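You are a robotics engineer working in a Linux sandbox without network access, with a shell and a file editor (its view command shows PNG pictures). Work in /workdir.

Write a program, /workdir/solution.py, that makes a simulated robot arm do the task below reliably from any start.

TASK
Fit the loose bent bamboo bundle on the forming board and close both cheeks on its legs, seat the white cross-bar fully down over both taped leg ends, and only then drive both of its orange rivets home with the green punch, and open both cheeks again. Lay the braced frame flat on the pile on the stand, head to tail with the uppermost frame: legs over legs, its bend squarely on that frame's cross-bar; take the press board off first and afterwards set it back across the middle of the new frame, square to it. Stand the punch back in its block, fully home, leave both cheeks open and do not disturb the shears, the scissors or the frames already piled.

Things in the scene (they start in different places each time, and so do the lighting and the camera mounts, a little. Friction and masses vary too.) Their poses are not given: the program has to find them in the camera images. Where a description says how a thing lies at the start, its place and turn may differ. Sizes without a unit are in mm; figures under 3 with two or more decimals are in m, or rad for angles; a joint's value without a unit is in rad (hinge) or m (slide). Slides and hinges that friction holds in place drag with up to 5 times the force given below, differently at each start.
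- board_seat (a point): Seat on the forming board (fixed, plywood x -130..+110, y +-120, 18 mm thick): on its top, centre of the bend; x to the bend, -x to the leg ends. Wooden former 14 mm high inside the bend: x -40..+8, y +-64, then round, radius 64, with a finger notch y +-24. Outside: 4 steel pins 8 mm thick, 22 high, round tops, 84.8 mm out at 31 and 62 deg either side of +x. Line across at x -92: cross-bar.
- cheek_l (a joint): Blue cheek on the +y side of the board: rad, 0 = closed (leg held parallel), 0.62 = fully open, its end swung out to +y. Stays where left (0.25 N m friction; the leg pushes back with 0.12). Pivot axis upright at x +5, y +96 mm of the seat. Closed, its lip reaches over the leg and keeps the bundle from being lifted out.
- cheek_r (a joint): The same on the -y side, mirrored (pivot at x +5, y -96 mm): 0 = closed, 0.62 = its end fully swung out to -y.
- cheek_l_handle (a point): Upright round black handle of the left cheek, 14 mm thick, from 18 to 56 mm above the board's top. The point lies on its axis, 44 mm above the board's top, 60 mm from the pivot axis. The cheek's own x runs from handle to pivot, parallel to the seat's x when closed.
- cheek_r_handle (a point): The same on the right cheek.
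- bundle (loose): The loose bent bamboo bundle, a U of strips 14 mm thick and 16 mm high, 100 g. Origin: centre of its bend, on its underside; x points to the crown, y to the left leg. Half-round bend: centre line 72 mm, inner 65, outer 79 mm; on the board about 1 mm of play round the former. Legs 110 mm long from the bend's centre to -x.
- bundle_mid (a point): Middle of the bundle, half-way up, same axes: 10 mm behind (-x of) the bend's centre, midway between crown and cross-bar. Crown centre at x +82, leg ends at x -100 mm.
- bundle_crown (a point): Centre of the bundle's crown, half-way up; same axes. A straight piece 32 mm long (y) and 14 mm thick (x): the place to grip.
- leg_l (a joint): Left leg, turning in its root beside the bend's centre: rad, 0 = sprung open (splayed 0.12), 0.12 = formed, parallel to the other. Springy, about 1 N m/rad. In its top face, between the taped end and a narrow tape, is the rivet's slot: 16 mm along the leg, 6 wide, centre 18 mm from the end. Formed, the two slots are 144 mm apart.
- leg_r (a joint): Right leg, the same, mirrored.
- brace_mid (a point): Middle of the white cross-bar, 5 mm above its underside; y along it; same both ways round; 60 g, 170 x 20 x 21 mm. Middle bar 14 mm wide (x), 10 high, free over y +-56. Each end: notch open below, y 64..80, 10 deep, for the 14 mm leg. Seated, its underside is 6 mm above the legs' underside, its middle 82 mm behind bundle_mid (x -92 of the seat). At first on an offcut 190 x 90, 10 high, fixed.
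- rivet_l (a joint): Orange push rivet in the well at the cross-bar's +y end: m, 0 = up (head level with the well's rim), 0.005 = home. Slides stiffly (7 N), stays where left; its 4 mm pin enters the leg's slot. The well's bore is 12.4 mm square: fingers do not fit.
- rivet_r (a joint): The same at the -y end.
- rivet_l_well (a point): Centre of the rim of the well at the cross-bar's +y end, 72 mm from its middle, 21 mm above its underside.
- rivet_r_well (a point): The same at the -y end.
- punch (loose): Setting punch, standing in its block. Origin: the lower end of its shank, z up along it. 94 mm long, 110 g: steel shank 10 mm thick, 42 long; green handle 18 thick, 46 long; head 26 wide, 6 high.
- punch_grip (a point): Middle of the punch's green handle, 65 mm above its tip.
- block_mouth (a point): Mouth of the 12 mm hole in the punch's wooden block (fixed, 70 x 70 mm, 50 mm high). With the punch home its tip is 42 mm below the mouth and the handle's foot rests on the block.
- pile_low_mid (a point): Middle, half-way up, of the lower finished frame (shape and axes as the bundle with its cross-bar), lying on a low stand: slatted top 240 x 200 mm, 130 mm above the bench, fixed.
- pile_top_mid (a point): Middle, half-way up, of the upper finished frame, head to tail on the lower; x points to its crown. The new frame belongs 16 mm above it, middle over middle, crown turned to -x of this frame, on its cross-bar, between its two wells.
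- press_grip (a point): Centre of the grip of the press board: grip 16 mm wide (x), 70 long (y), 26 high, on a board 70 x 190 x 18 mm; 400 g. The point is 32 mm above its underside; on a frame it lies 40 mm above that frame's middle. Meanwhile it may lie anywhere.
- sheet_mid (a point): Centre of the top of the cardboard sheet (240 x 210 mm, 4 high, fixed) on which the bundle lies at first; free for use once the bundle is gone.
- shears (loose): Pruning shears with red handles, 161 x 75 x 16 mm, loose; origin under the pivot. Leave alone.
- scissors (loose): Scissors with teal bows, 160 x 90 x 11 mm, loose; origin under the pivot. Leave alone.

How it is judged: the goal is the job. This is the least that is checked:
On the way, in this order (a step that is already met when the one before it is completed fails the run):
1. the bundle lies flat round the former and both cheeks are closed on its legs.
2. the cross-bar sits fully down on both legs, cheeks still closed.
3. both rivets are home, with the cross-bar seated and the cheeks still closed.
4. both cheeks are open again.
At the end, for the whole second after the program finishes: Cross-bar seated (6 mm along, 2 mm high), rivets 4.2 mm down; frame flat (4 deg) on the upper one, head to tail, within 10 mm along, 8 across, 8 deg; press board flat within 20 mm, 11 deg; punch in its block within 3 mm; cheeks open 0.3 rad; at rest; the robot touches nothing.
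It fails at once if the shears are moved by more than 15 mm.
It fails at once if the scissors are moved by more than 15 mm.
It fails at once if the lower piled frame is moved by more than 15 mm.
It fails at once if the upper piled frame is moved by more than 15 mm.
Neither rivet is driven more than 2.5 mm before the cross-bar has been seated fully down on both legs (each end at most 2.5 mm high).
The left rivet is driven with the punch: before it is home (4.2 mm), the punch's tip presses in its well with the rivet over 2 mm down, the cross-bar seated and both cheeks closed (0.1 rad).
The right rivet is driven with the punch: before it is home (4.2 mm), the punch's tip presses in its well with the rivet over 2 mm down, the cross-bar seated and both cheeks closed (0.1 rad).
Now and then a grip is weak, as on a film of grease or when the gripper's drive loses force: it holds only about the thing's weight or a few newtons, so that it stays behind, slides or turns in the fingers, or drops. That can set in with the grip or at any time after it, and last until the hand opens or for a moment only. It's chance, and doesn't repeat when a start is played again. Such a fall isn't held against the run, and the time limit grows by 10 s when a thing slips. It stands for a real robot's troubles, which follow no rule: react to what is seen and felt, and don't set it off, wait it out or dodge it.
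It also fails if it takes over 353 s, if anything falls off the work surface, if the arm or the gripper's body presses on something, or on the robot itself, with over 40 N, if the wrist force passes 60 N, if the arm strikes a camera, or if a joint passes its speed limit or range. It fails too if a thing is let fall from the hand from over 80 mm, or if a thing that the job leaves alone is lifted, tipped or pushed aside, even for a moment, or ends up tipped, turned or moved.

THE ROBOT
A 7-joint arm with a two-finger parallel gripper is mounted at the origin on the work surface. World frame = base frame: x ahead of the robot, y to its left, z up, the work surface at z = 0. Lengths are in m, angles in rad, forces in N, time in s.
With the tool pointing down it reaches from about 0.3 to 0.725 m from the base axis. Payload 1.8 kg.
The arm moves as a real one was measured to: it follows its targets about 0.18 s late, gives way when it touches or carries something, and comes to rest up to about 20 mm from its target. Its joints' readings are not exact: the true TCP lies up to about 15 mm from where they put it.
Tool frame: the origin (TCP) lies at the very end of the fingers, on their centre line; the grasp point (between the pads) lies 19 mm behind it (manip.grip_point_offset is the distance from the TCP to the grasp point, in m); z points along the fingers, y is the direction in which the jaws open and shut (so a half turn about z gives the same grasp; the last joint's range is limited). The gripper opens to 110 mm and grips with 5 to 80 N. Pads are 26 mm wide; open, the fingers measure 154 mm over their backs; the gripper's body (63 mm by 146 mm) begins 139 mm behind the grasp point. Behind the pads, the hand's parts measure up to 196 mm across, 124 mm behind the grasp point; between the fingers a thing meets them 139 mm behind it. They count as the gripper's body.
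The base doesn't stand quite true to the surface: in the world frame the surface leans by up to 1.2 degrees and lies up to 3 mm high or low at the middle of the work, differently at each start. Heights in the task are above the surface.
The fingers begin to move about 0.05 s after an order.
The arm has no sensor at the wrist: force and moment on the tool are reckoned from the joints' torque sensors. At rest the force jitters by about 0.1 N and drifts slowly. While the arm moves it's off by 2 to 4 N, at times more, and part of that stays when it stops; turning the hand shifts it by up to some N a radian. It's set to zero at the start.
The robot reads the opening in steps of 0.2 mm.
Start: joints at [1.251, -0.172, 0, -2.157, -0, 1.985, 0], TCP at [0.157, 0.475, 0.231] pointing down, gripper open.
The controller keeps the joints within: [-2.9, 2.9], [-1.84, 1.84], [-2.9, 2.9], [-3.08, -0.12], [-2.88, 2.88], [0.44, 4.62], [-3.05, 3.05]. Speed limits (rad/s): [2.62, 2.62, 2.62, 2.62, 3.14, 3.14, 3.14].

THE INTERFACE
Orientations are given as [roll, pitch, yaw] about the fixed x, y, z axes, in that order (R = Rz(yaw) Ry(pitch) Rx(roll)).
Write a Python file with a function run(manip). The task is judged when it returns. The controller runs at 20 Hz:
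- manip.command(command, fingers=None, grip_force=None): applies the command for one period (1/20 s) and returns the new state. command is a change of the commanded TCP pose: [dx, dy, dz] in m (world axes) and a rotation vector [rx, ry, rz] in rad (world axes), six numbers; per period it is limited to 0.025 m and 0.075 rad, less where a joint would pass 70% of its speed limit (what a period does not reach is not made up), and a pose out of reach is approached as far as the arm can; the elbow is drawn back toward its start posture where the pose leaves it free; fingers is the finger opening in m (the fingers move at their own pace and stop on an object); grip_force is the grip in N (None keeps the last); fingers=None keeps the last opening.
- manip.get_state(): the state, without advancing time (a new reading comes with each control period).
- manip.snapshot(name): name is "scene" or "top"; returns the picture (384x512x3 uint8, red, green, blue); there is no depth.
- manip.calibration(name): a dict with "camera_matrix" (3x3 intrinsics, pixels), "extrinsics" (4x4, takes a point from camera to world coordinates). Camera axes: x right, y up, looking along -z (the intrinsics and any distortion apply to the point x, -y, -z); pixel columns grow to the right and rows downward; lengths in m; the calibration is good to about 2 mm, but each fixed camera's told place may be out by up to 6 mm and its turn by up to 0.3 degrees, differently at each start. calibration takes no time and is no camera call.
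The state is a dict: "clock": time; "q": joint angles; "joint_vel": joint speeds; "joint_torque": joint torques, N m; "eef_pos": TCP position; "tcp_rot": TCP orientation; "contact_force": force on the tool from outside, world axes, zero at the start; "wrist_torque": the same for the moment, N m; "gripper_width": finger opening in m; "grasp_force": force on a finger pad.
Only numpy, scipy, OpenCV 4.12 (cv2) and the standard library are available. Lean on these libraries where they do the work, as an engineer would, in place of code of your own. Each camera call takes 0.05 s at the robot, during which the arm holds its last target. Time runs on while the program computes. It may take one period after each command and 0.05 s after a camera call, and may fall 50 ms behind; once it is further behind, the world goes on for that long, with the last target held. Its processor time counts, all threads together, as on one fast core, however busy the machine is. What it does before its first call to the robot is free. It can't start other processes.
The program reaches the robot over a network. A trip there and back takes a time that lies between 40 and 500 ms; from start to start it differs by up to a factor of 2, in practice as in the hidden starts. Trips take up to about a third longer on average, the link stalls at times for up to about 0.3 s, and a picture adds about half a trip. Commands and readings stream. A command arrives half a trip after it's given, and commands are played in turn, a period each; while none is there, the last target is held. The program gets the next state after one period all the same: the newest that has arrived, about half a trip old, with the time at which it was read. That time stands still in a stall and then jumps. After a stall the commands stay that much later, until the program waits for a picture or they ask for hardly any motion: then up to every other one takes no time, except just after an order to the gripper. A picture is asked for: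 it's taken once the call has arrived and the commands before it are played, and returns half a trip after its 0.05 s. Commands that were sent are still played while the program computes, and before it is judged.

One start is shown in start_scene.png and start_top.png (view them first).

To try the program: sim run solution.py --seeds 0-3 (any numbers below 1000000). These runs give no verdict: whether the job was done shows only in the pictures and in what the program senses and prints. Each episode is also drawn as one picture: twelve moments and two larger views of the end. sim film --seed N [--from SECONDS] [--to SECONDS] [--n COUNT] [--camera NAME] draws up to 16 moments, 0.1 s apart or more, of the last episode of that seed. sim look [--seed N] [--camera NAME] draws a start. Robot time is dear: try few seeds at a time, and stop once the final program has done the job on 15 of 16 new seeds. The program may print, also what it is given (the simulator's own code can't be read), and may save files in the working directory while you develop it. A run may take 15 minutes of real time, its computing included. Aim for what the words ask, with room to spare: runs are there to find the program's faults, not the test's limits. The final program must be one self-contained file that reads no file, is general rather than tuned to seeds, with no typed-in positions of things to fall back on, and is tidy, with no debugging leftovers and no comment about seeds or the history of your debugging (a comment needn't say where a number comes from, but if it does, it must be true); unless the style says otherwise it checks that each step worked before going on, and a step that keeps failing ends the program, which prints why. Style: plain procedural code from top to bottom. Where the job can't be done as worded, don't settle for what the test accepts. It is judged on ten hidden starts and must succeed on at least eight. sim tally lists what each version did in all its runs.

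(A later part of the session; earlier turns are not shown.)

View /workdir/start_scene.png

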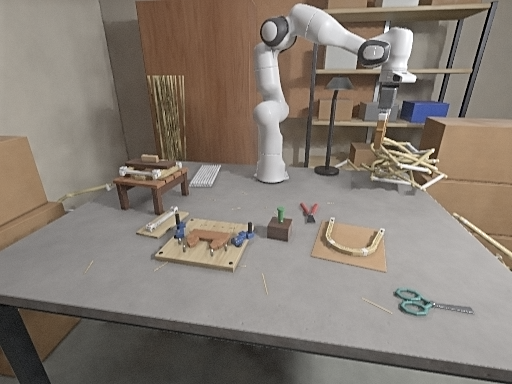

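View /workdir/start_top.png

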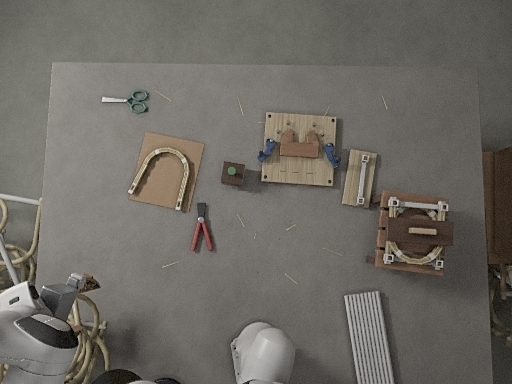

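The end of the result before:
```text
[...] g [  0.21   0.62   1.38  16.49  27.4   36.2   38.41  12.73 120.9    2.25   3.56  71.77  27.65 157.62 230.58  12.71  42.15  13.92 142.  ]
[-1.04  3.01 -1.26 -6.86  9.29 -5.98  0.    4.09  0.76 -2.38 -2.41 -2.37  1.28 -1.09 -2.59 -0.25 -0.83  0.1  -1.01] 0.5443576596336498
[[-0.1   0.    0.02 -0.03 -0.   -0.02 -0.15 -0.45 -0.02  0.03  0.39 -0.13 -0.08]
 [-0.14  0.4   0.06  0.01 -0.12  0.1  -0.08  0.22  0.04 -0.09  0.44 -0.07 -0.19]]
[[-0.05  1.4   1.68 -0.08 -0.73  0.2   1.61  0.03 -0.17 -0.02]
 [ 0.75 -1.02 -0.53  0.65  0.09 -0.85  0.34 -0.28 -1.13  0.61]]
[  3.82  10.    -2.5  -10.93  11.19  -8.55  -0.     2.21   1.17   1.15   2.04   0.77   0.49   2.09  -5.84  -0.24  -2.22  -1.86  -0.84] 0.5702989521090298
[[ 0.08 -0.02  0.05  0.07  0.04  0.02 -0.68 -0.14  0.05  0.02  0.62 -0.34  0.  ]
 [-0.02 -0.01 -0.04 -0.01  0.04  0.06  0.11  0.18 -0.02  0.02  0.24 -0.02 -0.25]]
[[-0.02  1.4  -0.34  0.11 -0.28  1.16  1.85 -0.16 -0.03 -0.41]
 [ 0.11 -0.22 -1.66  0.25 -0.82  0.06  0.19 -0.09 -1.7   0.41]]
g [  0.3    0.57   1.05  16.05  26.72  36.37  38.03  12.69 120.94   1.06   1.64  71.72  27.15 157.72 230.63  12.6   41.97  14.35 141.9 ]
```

```bash
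cd /workdir; cat > A_head.py <<'E'
"""Form, brace and rivet a bamboo frame, and lay it on the pile.

Things are found by drawing simple solid models and matching them to the two
camera pictures. The same matching, applied to the fingers, calibrates the
joint readings and the cameras against each other. The arm is placed by an
outer loop, with a small dither that keeps its joints from sticking.
Model outlines are in mm, everything else is in m, rad, N and s.
"""
from types import SimpleNamespace

import cv2
import numpy as np
from scipy.optimize import least_squares
from scipy.spatial.transform import Rotation

MM = 1e-3
S = SimpleNamespace()  # all that the program knows during a run


class Failed(Exception):
    """A step that keeps failing; it ends the program."""


# ---------------------------------------------------------------- geometry

def shifted(T, d):
    """T moved by d[:3] and turned about its own origin by d[3:], in world axes."""
    out = T.copy()
    out[:3, 3] += d[:3]
    if len(d) > 3:
        out[:3, :3] = cv2.Rodrigues(np.array(d[3:], float))[0] @ T[:3, :3]
    return out


def difference(A, B):
    """The shift that takes B to A."""
    return np.r_[A[:3, 3] - B[:3, 3], Rotation.from_matrix(A[:3, :3] @ B[:3, :3].T).as_rotvec()]


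def pose(x=0.0, y=0.0, z=0.0, yaw=0.0, tilt=(0.0, 0.0)):
    return shifted(shifted(np.eye(4), [x, y, z, 0, 0, yaw]), [0, 0, 0, *tilt, 0])


def apply(T, points):
    return np.asarray(points) @ T[:3, :3].T + T[:3, 3]


def heading(T):
    return np.arctan2(T[1, 0], T[0, 0])


def wrap(angle, period=2 * np.pi):
    return (angle + period / 2) % period - period / 2


inverse = np.linalg.inv
norm = np.linalg.norm
DOWN = np.diag([1.0, -1.0, -1.0, 1.0])  # half a turn about x

# Modified Denavit-Hartenberg table: a, d, sine of the link's twist.
LINKS = [(0, .333, 0), (0, 0, -1), (0, .316, 1), (.0825, 0, 1), (-.0825, .384, -1), (0, 0, 1), (.088, 0, 1)]
TOOL_LENGTH = .3483


def arm_frames(q):
    """The frames of the seven joints and of the TCP."""
    T, frames = np.eye(4), []
    for (a, d, s), angle in zip(LINKS, q):
        co, si, c = np.cos(angle), np.sin(angle), 1 - abs(s)
        T = T @ np.array([[co, -si, 0, a], [si * c, co * c, -s, -s * d], [si * s, co * s, c, c * d], [0, 0, 0, 1]])
        frames.append(T)
    return np.array(frames + [shifted(T, T[:3, 2] * TOOL_LENGTH)])


def jacobian(frames, point):
    axes = frames[:7, :3, 2]
    return np.vstack([np.cross(axes, point - frames[:7, :3, 3]).T, axes.T])


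# ------------------------------------------------------------------ models
# A model is a list of prisms, in the order in which they hide each other.

COLOURS = dict(bench=(125, 125, 125), ply=(172, 157, 135), former=(138, 108, 92), dark=(50, 42, 38),
               blue=(72, 86, 125), white=(195, 194, 196), rivet=(112, 90, 82), bamboo=(176, 165, 138),
               sheet=(155, 127, 104), green=(90, 135, 98), block=(76, 62, 56), steel=(130, 130, 132),
               press=(80, 64, 58), grip=(175, 150, 128), finger=(150, 112, 66))
PALETTE = np.float32([np.multiply(c, shade) for c in COLOURS.values() for shade in (1, .75)])
MIRROR = np.array([1, -1])
SIDEWAYS = np.array([[0, 0, 1, 0], [1, 0, 0, 0], [0, 1, 0, 0], [0, 0, 0, 1.0]])


def rect(x0, x1, y0, y1):
    return np.array([[x0, y0], [x1, y0], [x1, y1], [x0, y1]], float)


def arc(radius, start, stop, count):
    a = np.radians(np.linspace(start, stop, count))
    return radius * np.c_[np.cos(a), np.sin(a)]


def disc(radius, x=0, y=0):
    return arc(1.02 * radius, 0, 330, 12) + [x, y]


def prism(outline, z0, z1, material, T=np.eye(4)):
    if cv2.contourArea(np.float32(outline), True) < 0:
        outline = outline[::-1]
    corners = np.vstack([np.c_[outline, np.full(len(outline), z)] for z in (z0, z1)]) * MM
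    return apply(T, corners), 2 * list(COLOURS).index(material)


def placed(T, model):
    return [(apply(T, corners), label) for corners, label in model]


def corners_of(model):
    return np.vstack([corners for corners, _ in model])


def cheek_frame(side, angle):
    return pose(.005, side * .096, 0, -side * angle)


def cheek_model(side, angle):
    T, flip = cheek_frame(side, angle), [1, side]
    arm = np.array([[4, -17], [4, 8], [-16, 8], [-18, -5], [-50, -5], [-50, 6], [-70, 6], [-72, -17]])
    return [prism(disc(12), 0, 3, "dark", T), prism(arm * flip, 1, 18, "blue", T),
            prism(rect(-46, -26, -22, -5) * flip, 18, 22, "blue", T), prism(disc(7, -60), 18, 56, "dark", T)]


def bundle_model(left, right):
    """The bundle with its legs splayed by the given angles."""
    strips = [prism(np.vstack([arc(80.5, -90, 90, 8), arc(66, 90, -90, 8)]), 0, 16, "bamboo")]
    marks = []
    for side, splay in ((1, left), (-1, right)):
        T = pose(0, side * .072, 0, -side * splay)
        strips.insert(0, prism(rect(-110, 0, -7, 7), 0, 16, "bamboo", T))
        marks += [prism(rect(-110, -75, -7, 7), 16, 16, "white", T), prism(rect(-100, -84, -3, 3), 16, 16, "dark", T),
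                  prism(rect(64, 79, -7, 7), 16, 16, "white", pose(yaw=side * .75))]
    return strips + marks


def finger_model(width):
    outline = np.array([[.3, -118], [.5, 0], [1.2, 0], [16, -28], [26.8, -56], [36, -85], [38, -118]]) + [width / 2 / MM, 0]
    return [prism(outline * [side, 1], -12.7, 12.7, "finger", SIDEWAYS) for side in (1, -1)]


HORN = np.vstack([[[-40, 64]], arc(64, 90, 32, 6), [[40, 23], [8, 24]]])
BOARD = ([prism(rect(-130, 110, -120, 120), -18, 0, "ply")]
         + [prism(disc(5.5, x, y), 0, 0, "dark") for x in (-115, 95) for y in (-107, 107)]
         + [prism(np.vstack([HORN, (HORN * MIRROR)[::-1]]), 0, 14, "former")])
OPEN_BOARD = BOARD + cheek_model(1, .62) + cheek_model(-1, .62)
BUNDLE = bundle_model(.12, .12)
BAR = [prism(rect(-7, 7, -58, 58), 0, 10, "white")] + [
    part for s in (1, -1) for part in (prism(rect(-10, 10, 58 * s, 85 * s), 0, 13, "white"),
                                       prism(rect(-10, 10, 62 * s, 82 * s), 13, 21, "white"),
                                       prism(rect(-6.2, 6.2, 65.8 * s, 78.2 * s), 21, 21, "rivet"))]
BAR_SEAT = pose(-.092, 0, .006)  # the seated cross-bar, from the bundle
FRAME = bundle_model(0, 0) + placed(BAR_SEAT, BAR)
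NEXT_FRAME = pose(-.020, 0, .016, np.pi)  # a frame head to tail on another
PUNCH = [prism(disc(5), 0, 42, "steel"), prism(disc(9), 42, 88, "green"), prism(disc(13), 88, 94, "green")]
PUNCH_HOME = pose(z=-.042)  # from the block's mouth
BLOCK = [prism(rect(-35, 35, -35, 35), -50, 0, "block")]
FULL_BLOCK = BLOCK + placed(PUNCH_HOME, PUNCH[1:])
PRESS = [prism(rect(-35, 35, -95, 95), 0, 18, "press"), prism(rect(-8, 8, -35, 35), 18, 45, "grip")]
PRESS_SEAT = pose(-.010, 0, .016)  # from the frame under it
PILE = placed(inverse(NEXT_FRAME), FRAME) + FRAME
SHEET = [prism(rect(-120, 120, -105, 105), -4, 0, "sheet")]


E
cat > B_vis.py <<'E'
# ------------------------------------------------------------------ vision

SUB = 4  # models are drawn at this many samples per pixel, each way


def project(camera, points):
    K, E = camera
    local = (points - E[:3, 3]) @ E[:3, :3]
    return local[..., :2] / local[..., 2:] * K[0, 0] + K[:2, 2]


def draw(model, to_pixels, shape):
    """A picture of palette labels: a prism's visible end face gets its label, its sides the next."""
    labels = np.zeros(shape, np.uint8)
    pixels, at = np.int32(np.round(to_pixels(corners_of(model)) * 16)), 0
    for corners, label in model:
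        n = len(corners) // 2
        low, high = pixels[at:at + n], pixels[at + n:at + 2 * n]
        at += 2 * n
        if (corners[0] != corners[n]).any():
            before = np.arange(n) - 1
            for side in np.stack([low, high, high[before], low[before]], 1):
                cv2.fillConvexPoly(labels, side, label + 1, 8, 4)
        cv2.fillPoly(labels, [high if cv2.contourArea(high, True) < 0 else low], label, 8, 4)
    return labels


def channels(rgb, brightness=1.0):
    """Weighted brightness and two colour differences."""
    return np.float32(rgb) @ np.float32([np.multiply([.3, .59, .11], brightness), [1, -1, 0], [.5, .5, -1]]).T


def soften(picture):
    return cv2.GaussianBlur(np.float32(picture), (5, 5), .8).reshape(picture.shape)


def look(name):
    """A picture, balanced so that the bench is grey."""
    image = np.float32(S.manip.snapshot(name))
    if name not in S.balance:
        x, y = np.meshgrid(np.linspace(.2, .9, 30), np.linspace(-.5, .5, 30))
        u = np.int32(project(S.cameras[name], np.c_[x.ravel(), y.ravel(), 0 * x.ravel()])).clip(0, [511, 383])
        bench = image[u[:, 1], u[:, 0]]
        greyness = np.ptp(bench, axis=1) / bench.sum(1)
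        S.balance[name] = 125 / np.median(bench[greyness < np.median(greyness)], axis=0)
    return SimpleNamespace(name=name, image=np.float32(image * S.balance[name]), brightness=1.0, weight=None)


def window(camera, model, margin):
    u = project(camera, corners_of(model))
    low = np.clip(np.floor(u.min(0)) - margin, 0, [500, 372]).astype(int)
    high = np.clip(np.ceil(u.max(0)) + margin, low + 10, [512, 384]).astype(int)
    return low, high - low, np.s_[low[1]:high[1], low[0]:high[0]]


def match_terms(build, x, steps, view):
    """Normal equations for matching the model build(x) to a picture, and the noise at its edges.

    The colour of each face, and of the background, is taken from the picture close by,
    so that shadows and grain do not pull on the edges.
    """
    camera, model = S.cameras[view.name], build(x)
    low, (w, h), area = window(camera, model, 5)

    def render(m):
        return draw(m, lambda p: (project(camera, p) - low + .5) * SUB - .5, (h * SUB, w * SUB)).ravel()

    def nearby(a):
        return cv2.blur(cv2.blur(a.reshape(h, w, -1), (5, 5)), (5, 5)).reshape(a.shape)

    seen = soften(channels(view.image[area], view.brightness))
    labels = render(model)
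    used = np.flatnonzero(np.bincount(labels))
    count = len(used)
    index = np.zeros(len(PALETTE), int)
    index[used] = range(count)
    pixel = ((np.arange(h * SUB) // SUB * w)[:, None] + np.arange(w * SUB) // SUB).ravel()
    cover = soften(np.bincount(pixel * count + index[labels], minlength=h * w * count).reshape(h, w, count)) / SUB ** 2
    flat, usual = cover.reshape(-1, count), channels(PALETTE[used], view.brightness)
    mean = usual + np.linalg.solve(flat.T @ flat + .3 * np.eye(count), flat.T @ (seen.reshape(-1, 3) - flat @ usual))
    colours, share = np.tile(np.float32(mean), (h, w, 1, 1)), nearby(cover)[..., None] + .03
    for _ in range(3):
        rest = seen - (cover[:, :, None, :] @ colours)[:, :, 0]
        colours += nearby(cover[..., None] * rest[:, :, None, :]) / share
    rest = (seen - (cover[:, :, None, :] @ colours)[:, :, 0]).reshape(-1, 3)
    colours, slopes = colours.reshape(h * w, count, 3), []
    for step in np.diag(steps):
        plus, minus = render(build(x + step)), render(build(x - step))
        i = np.flatnonzero(plus != minus)
        change = colours[pixel[i], index[plus[i]]] - colours[pixel[i], index[minus[i]]]
        change = np.stack([np.bincount(pixel[i], c, h * w) for c in change.T], 1)
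        slopes.append(soften(change.reshape(h, w, 3)).reshape(-1, 3) / (2 * SUB ** 2))
    slopes = np.array(slopes)
    weight = 1 / (1 + (rest ** 2).sum(1) / 15 ** 2)
    if view.weight is not None:
        weight *= view.weight[area].ravel()
    weighted = (slopes * weight[:, None]).reshape(len(x), -1)
    edge = (slopes ** 2).sum(0) * weight[:, None]
    noise = 2 + (edge * rest ** 2).sum() / (edge.sum() + 1e-9)
    return weighted @ slopes.reshape(len(x), -1).T / (10 * noise), weighted @ rest.ravel() / (10 * noise)


def fit(build, steps, spread, views, rounds=14):
    """The parameters (expected within spread of zero) with which build() matches the views best.

    Steps are changes that move the model by about a third of a pixel.
    Also returns the information that the views hold about the parameters.
    """
    steps = np.array(steps, float)
    x, prior, pace, last = np.zeros(len(steps)), (steps / spread) ** 2, np.full(len(steps), 1.6), 0
    for _ in range(rounds):
        terms = [match_terms(build, x, steps, view) for view in views]
        information = sum(t[0] for t in terms)
        change = np.linalg.solve(information + np.diag(prior), sum(t[1] for t in terms) - prior * x / steps)
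        pace = np.where(change * last < 0, pace * .6, np.minimum(pace * 1.15, 2))
        last = change * pace / max(1, abs(change * pace).max() / 2.5)
        x = x + last * steps
        if abs(last).max() < .04:
            break
    return x, information / np.outer(steps, steps)


def fit_pose(model, T, views, spread=(.02, .02, 0, 0, 0, .3), around=(), rounds=14):
    """Refine a thing's pose along those of its own six axes that have a spread. Around: still things behind it."""
    free = np.flatnonzero(spread)
    reach = np.ptp(corners_of(model), axis=0).max() / 2
    steps = np.repeat([.0012, .0012 / reach], 3)[free]

    def moved(x):
        return T @ shifted(np.eye(4), np.eye(6)[free].T @ x)

    return moved(fit(lambda x: list(around) + placed(moved(x), model), steps, np.array(spread)[free], views, rounds)[0])


def similarity(picture, template, body, rim):
    """Correlation of a template with every place of a picture, both as channels().

    Colour counts on the thing's body only; brightness, less its mean, on a rim round it too.
    """
    def correlate(a, b):
        return cv2.matchTemplate(np.float32(a), np.float32(b), cv2.TM_CCORR)

    wide = cv2.dilate(body, np.ones((2 * rim + 1,) * 2))
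    template = template - [(template[..., 0] * wide).sum() / wide.sum(), 0, 0]
    template, picture = template * np.dstack([wide, body, body]), picture - np.float32([125, 0, 0])
    energy = (correlate(np.dstack([picture[..., 0] ** 2, (picture[..., 1:] ** 2).sum(2)]), np.dstack([wide, body]))
              - correlate(picture[..., 0], wide) ** 2 / wide.sum())
    return correlate(picture, template) / np.sqrt((energy + 50 * wide.sum()) * (template ** 2).sum())


def search(view, model, height, level, yaws, area=(.2, .8, -.6, .6), avoid=(), rim=1):
    """Score and rough pose of a thing whose origin is at a height over the bench and whose looks lie at a level.

    Avoid lists the (pose, radius) of places where it cannot be.
    """
    cell = .004
    n = int(norm(corners_of(model)[:, :2], axis=1).max() / cell) + rim + 1
    x, y = np.meshgrid(np.arange(area[0] - n * cell, area[1] + n * cell, cell),
                       np.arange(area[2] - n * cell, area[3] + n * cell, cell))
    u = np.float32(project(S.cameras[view.name], apply(S.bench, np.dstack([x, y, 0 * x + level]))))
    picture = soften(channels(cv2.remap(view.image, u[..., 0], u[..., 1], cv2.INTER_LINEAR), .6))
    x, y = x[n:-n, n:-n], y[n:-n, n:-n]
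    allowed = np.ones(x.shape)
    for T, radius in avoid:
        allowed *= np.hypot(x - T[0, 3], y - T[1, 3]) > radius
    best, size = (-1, None), (2 * n + 1,) * 2
    for yaw in yaws:
        labels = draw(placed(pose(yaw=yaw), model), lambda p: (p[:, :2] * MIRROR / cell + n + .5) * 3 - .5, (6 * n + 3,) * 2)[::-1]
        template = soften(cv2.resize(channels(PALETTE, .6)[labels], size, interpolation=cv2.INTER_AREA))
        body = np.float32(cv2.resize(np.float32(labels > 0), size, interpolation=cv2.INTER_AREA) > .5)
        scores = similarity(picture, template, body, rim) * allowed
        at = np.unravel_index(scores.argmax(), scores.shape)
        if scores[at] > best[0]:
            best = scores[at], S.bench @ pose(x[at], y[at], height, yaw)
    return best


def align(view, model, reach, rim=1):
    """Score and shift across the line of sight with which a placed model matches best, within reach pixels."""
    camera = S.cameras[view.name]
    low, (w, h), _ = window(camera, model, 3)
    labels = draw(model, lambda p: (project(camera, p) - low + .5) * 2 - .5, (2 * h, 2 * w))
    template = soften(cv2.resize(channels(PALETTE, .6 * view.brightness)[labels], (w, h), interpolation=cv2.INTER_AREA))
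    body = np.float32(cv2.resize(np.float32(labels > 0), (w, h), interpolation=cv2.INTER_AREA) > .5)
    patch = cv2.getRectSubPix(view.image, (w + 2 * reach, h + 2 * reach), tuple(low + [(w - 1) / 2, (h - 1) / 2]))
    _, score, _, at = cv2.minMaxLoc(similarity(soften(channels(patch, .6 * view.brightness)), template, body, rim))
    K, E = camera
    depth = (corners_of(model).mean(0) - E[:3, 3]) @ E[:3, 2]
    return score, E[:3, :2] @ (np.array(at) - reach) * depth / K[0, 0]


# ------------------------------------------------------------- calibration
# Unknowns: 7 joint offsets, 6 for each camera, 3 for the bench, and x, y, yaw of each landmark.

SPREAD = np.r_[[.01] * 7, ([.0035] * 3 + [.003] * 3) * 2, .003, .012, .012]
LANDMARKS = dict(board=(OPEN_BOARD, .018), pile=(PILE + placed(PRESS_SEAT, PRESS[:1]), .146),
                 block=(FULL_BLOCK, .050), sheet=(SHEET, .004), bundle=(BUNDLE, .004), bar=(BAR, .010))


def sight(view, model, T, source, reach):
    """Measure a model's pose as one camera sees it, and keep that for the calibration."""
    T = shifted(T, align(view, placed(T, model), reach)[1]) if reach else T
    E = S.cameras[view.name][1]
    centre = apply(T, corners_of(model).mean(0))
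    ray = (centre - E[:3, 3]) / norm(centre - E[:3, 3])
    axes = np.eye(4)
    axes[:3] = np.c_[Rotation.align_vectors([ray], [E[:3, 2]])[0].as_matrix() @ E[:3, :3], centre]
    mount = inverse(T) @ axes
    local, size = placed(inverse(mount), model), np.ptp(corners_of(model), axis=0).max() / 2
    x, information = fit(lambda x: placed(axes @ shifted(np.eye(4), x), local), np.r_[1, 1, 8, 2 / size, 2 / size, 1 / size] * MM,
                         [.01, .01, .008, .015, .015, .04], [view])
    floor = np.array([.25, .25, 15, 1.5 / size, 1.5 / size, .25 / size]) * MM
    covariance = inverse(information + np.eye(6)) + np.diag(floor ** 2)
    S.sightings.append((view.name, source, mount, inverse(axes @ shifted(np.eye(4), x)) @ E, np.linalg.cholesky(inverse(covariance)).T))


def unpack(x):
    cameras = {name: (K, shifted(E, x[7 + 6 * i:13 + 6 * i])) for i, (name, (K, E)) in enumerate(S.told.items())}
    bench = pose(.5, 0, x[19], 0, x[20:22]) @ pose(-.5)
    things = {name: bench @ pose(p[0], p[1], height, p[2])
              for (name, (_, height)), p in zip(LANDMARKS.items(), x[22:].reshape(-1, 3))}
    return x[:7], cameras, bench, things


def calibrate():
    """Adjust all the unknowns to all sightings so far."""
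    def errors(x):
        offsets, cameras, _, things = unpack(x)
        T = np.array([seen @ inverse(cameras[name][1]) @ (things[source] if isinstance(source, str) else arm_frames(source + offsets)[7]) @ mount
                      for name, source, mount, seen, _ in S.sightings])
        d = np.c_[T[:, :3, 3], Rotation.from_matrix(T[:, :3, :3]).as_rotvec()]
        return np.r_[(weights @ d[..., None]).ravel(), x[:22] / SPREAD, (x[22:] - S.unknowns[22:]) / .1]

    weights = np.array([s[4] for s in S.sightings])
    result = least_squares(errors, S.unknowns, x_scale=.005, loss="soft_l1", f_scale=1.5, max_nfev=8, ftol=1e-3)
    S.unknowns = result.x
    S.offsets, S.cameras, S.bench, S.start = unpack(result.x)
    S.dbg = result


def survey():
    """Find everything on the bench as it lies at the start."""
    S.told = {name: (c["camera_matrix"], c["extrinsics"] @ DOWN) for name in ("scene", "top") for c in [S.manip.calibration(name)]}
    S.cameras, S.bench, S.balance, S.sightings = S.told, np.eye(4), {}, []
    S.first = {name: look(name) for name in S.told}
    top, found = S.first["top"], {}
    for name, level, yaws, rim, radius in (("board", .022, range(-30, 31, 6), 1, .15), ("pile", .164, range(0, 360, 8), 0, .17),
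                                           ("block", .070, range(0, 90, 15), 1, .08), ("sheet", .004, range(-32, 33, 8), 2, 0),
                                           ("bundle", .020, range(-48, 49, 6), 1, .13), ("bar", .025, range(0, 180, 6), 1, 0)):
        model, height = LANDMARKS[name]
        area = (.2, .8, -.6, .6)
        if name == "bundle":
            area = np.repeat(found["sheet"][0][:2, 3], 2) + [-.07, .07, -.07, .07]
        score, T = search(top, model, height, level, np.radians(yaws), area, found.values(), rim)
        print(name, round(score, 2), end=' ')  # DBG
        if score < .35:
            raise Failed(f"the {name} is not to be seen")
        found[name] = fit_pose(model, shifted(T, align(top, placed(T, model), 3, rim)[1]) @ np.eye(4), [top], rounds=5), radius
    S.unknowns = np.r_[np.zeros(22), np.ravel([[*T[:2, 3], heading(T)] for T, _ in found.values()])]
    for name, (T, _) in found.items():
        sight(top, LANDMARKS[name][0], T, name, 0)
    sight(S.first["scene"], OPEN_BOARD, found["board"][0], "board", 6)
    calibrate()
    for name in ("block", "bundle", "bar", "pile"):
        sight(S.first["scene"], LANDMARKS[name][0], S.start[name], name, 0 if name == "pile" else 3)
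    calibrate()


def sight_fingers(name, reach):
    """The fingers are matched by colour, and only where the background is grey."""
    view = look(name)
    tint = norm(soften(channels(S.first[name].image))[..., 1:], axis=2)
    view.brightness, view.weight = .15, cv2.erode(np.float32(tint < 15), np.ones((5, 5)))
    q = S.state["q"]
    T, model = arm_frames(q + S.offsets)[7], finger_model(S.state["gripper_width"])
    model.sort(key=lambda part: -norm(apply(T, part[0][0]) - S.cameras[name][1][:3, 3]))
    sight(view, model, T, q, reach)


E
cat > t4.py <<'E'
import sys,pickle,time
exec(open('A_head.py').read()+open('B_vis.py').read())
cv2.setNumThreads(1);np.set_printoptions(precision=1,suppress=True,linewidth=190)
def overlay(view,model,k=4):
    cam=S.cameras[view.name];low,(w,h),area=window(cam,model,6)
    a=cv2.resize(view.image[area],None,fx=k,fy=k,interpolation=cv2.INTER_CUBIC).clip(0,255).astype(np.uint8)
    lab=draw(model,lambda p:(project(cam,p)-low+.5)*k-.5,a.shape[:2])
    a[(cv2.morphologyEx(lab,cv2.MORPH_GRADIENT,np.ones((2,2)))>0)&(np.indices(lab.shape).sum(0)%4==0)]=255,0,0
    return a
def sheet(ims,name,W=1950):
    o=np.zeros((4000,W,3),np.uint8);x=y=hh=0
    for a in ims:
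        if x+a.shape[1]>W:x=0;y+=hh;hh=0
        o[y:y+a.shape[0],x:x+a.shape[1]]=a;x+=a.shape[1]+2;hh=max(hh,a.shape[0]+2)
    cv2.imwrite(name,o[:y+hh,:,::-1])
if __name__=='__main__':
  ims=[]
  for s in range(int(sys.argv[1]),int(sys.argv[2])):
    im,c=pickle.load(open(f'd/s{s}.pk','rb'));S.manip=SimpleNamespace(calibration=lambda n:c[n],snapshot=lambda n:im[n][0])
    t=time.process_time();survey();print('\n',s,round(time.process_time()-t,1),S.unknowns[7:22]*1e3,'cost',round(S.dbg.cost,1),norm(S.dbg.fun[:6*len(S.sightings)].reshape(-1,6),axis=1))
    ims+=[overlay(S.first[n],placed(S.start[k],LANDMARKS[k][0])) for n in('top','scene') for k in ('board','pile','block','bundle','bar')]
  sheet(ims,f'm{int(sys.argv[1])//4}.png')
E
export OMP_NUM_THREADS=1 OPENBLAS_NUM_THREADS=1; for l in 0 4 8 12; do python3 t4.py $l $((l+4)) > o$l.txt 2>&1 & done; wait; cat o0.txt o4.txt o8.txt o12.txt
```

View /workdir/m0.png

```text
board 0.89 pile 0.83 block 0.78 sheet 0.89 bundle 0.81 bar 0.65 
 0 5.0 [ 4.2  2.  -2.6 -3.3 -5.6 -1.2 -0.5  0.3 -0.4 -0.  -0.4 -0.9  2.5  6.8  3. ] cost 48.2 [1.8 1.8 1.5 1.4 3.  2.5 2.8 4.5 2.8 4.2 9. ]
board 0.89 pile 0.68 block 0.6 sheet 0.89 bundle 0.76 bar 0.51 
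 1 5.0 [-2.2  7.4  3.5 -1.7  5.7 -7.7 -0.6  0.2 -2.4 -0.   1.5  1.5 -0.7  5.7 -2.9] cost 132.5 [ 4.4  3.1  1.1  4.4 13.   3.5  6.2 14.3 11.9  9.8  6.8]
board 0.88 pile 0.79 block 0.67 sheet 0.86 bundle 0.83 bar 0.54 
 2 5.6 [ 1.6 -0.4  0.1 -4.7  2.7  0.9 -0.6 -0.  -1.7  0.3 -0.3 -0.3  1.5  7.  -3.8] cost 64.3 [ 3.   1.2  1.2  3.8  2.7  1.5  4.6  3.3  4.7 21.7  1.4]
board 0.89 pile 0.76 block 0.72 sheet 0.89 bundle 0.83 bar 0.53 
 3 5.1 [ 0.6 -0.4  0.6 -5.9  3.9  2.5  0.5 -1.1 -2.4  0.9  0.3  0.2  1.6  5.2 -7.1] cost 58.0 [ 2.6  2.   1.6  1.   0.8  2.   3.8  3.7  5.8 12.1  6.4]
board 0.86 pile 0.79 block 0.66 sheet 0.82 bundle 0.81 bar 0.56 
 4 5.6 [-2.7 -1.4 -2.4  0.5 -4.2 -1.5  2.2  0.7  0.5  0.2 -0.   2.5  1.3 -2.1 10.9] cost 30.5 [6.6 0.9 1.1 1.3 1.5 1.  5.3 1.9 1.1 1.7 2.3]
board 0.87 pile 0.71 block 0.69 sheet 0.91 bundle 0.84 bar 0.64 
 5 5.0 [-0.6  1.  -0.9 -1.4  0.6 -2.9 -0.1 -0.3  4.9  0.  -0.1  0.6 -2.6 12.4 -7.3] cost 30.1 [1.8 1.1 1.2 1.1 0.5 1.3 2.5 1.6 2.6 4.7 7.1]
board 0.88 pile 0.81 block 0.64 sheet 0.86 bundle 0.85 bar 0.64 
 6 4.7 [-3.1  0.6 -1.1 -1.8 -1.3  1.3  3.  -0.6 -1.2  1.4 -1.4 -2.1  1.7  2.2  9.5] cost 35.3 [3.6 1.5 2.  1.2 2.8 1.1 3.3 3.  1.2 5.2 4.1]
board 0.89 pile 0.78 block 0.75 sheet 0.89 bundle 0.85 bar 0.69 
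 7 3.5 [ 0.2  1.9 -2.9 -5.3  1.5  4.9  0.3 -0.3  0.7  0.9  0.3 -3.1  1.6 12.8 -8.2] cost 28.5 [3.  1.6 0.5 0.7 0.9 1.3 4.2 2.8 2.6 2.2 3.8]
board 0.86 pile 0.81 block 0.74 sheet 0.87 bundle 0.82 bar 0.68 
 8 4.9 [-4.1 -3.4  1.9  0.8 -0.9  0.2  0.5 -0.3  1.1  1.  -0.3 -0.5 -2.8 -5.7  5.1] cost 42.2 [3.4 0.6 1.5 3.3 2.9 1.  6.5 2.6 2.5 0.5 7.2]
board 0.88 pile 0.69 block 0.63 sheet 0.93 bundle 0.85 bar 0.56 
 9 4.0 [ 5.1  1.1  2.7  0.  -1.6  2.2 -0.3 -0.3 -2.4 -0.1 -0.2  0.7 -0.3  0.3  4. ] cost 56.4 [ 4.4  6.7  1.7  1.1  0.9  3.4  2.4  3.2  2.7 14.7  2.5]
board 0.9 pile 0.82 block 0.62 sheet 0.89 bundle 0.85 bar 0.58 
 10 4.7 [-1.2 -3.1  0.9 -3.2 -3.5 -1.   0.5  0.4  0.9  0.1  0.1  1.6 -1.7  2.6  5.1] cost 34.1 [2.5 1.3 1.3 1.8 2.2 1.4 3.6 2.1 1.2 7.9 3.6]
board 0.88 pile 0.78 block 0.73 sheet 0.89 bundle 0.81 bar 0.65 
 11 4.2 [-4.9  1.2  0.1  1.  -0.1 -0.9  1.2 -2.1  2.4  1.7  0.7 -0.6 -2.3 -7.9 -0.3] cost 19.8 [1.4 1.4 1.2 0.6 2.9 1.3 2.4 2.  1.1 2.7 3. ]
<string>:214: RuntimeWarning: invalid value encountered in divide
numpy/_core/fromnumeric.py:3860: RuntimeWarning: Mean of empty slice.
  return _methods._mean(a, axis=axis, dtype=dtype,
numpy/_core/_methods.py:136: RuntimeWarning: invalid value encountered in divide
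  ret = um.true_divide(
board -1 Traceback (most recent call last):
  File "/workdir/t4.py", line 20, in <module>
    t=time.process_time();survey();print('\n',s,round(time.process_time()-t,1),S.unknowns[7:22]*1e3,'cost',round(S.dbg.cost,1),norm(S.dbg.fun[:6*len(S.sightings)].reshape(-1,6),axis=1))
                          ~~~~~~^^
  File "<string>", line 427, in survey
Failed: the board is not to be seen
```

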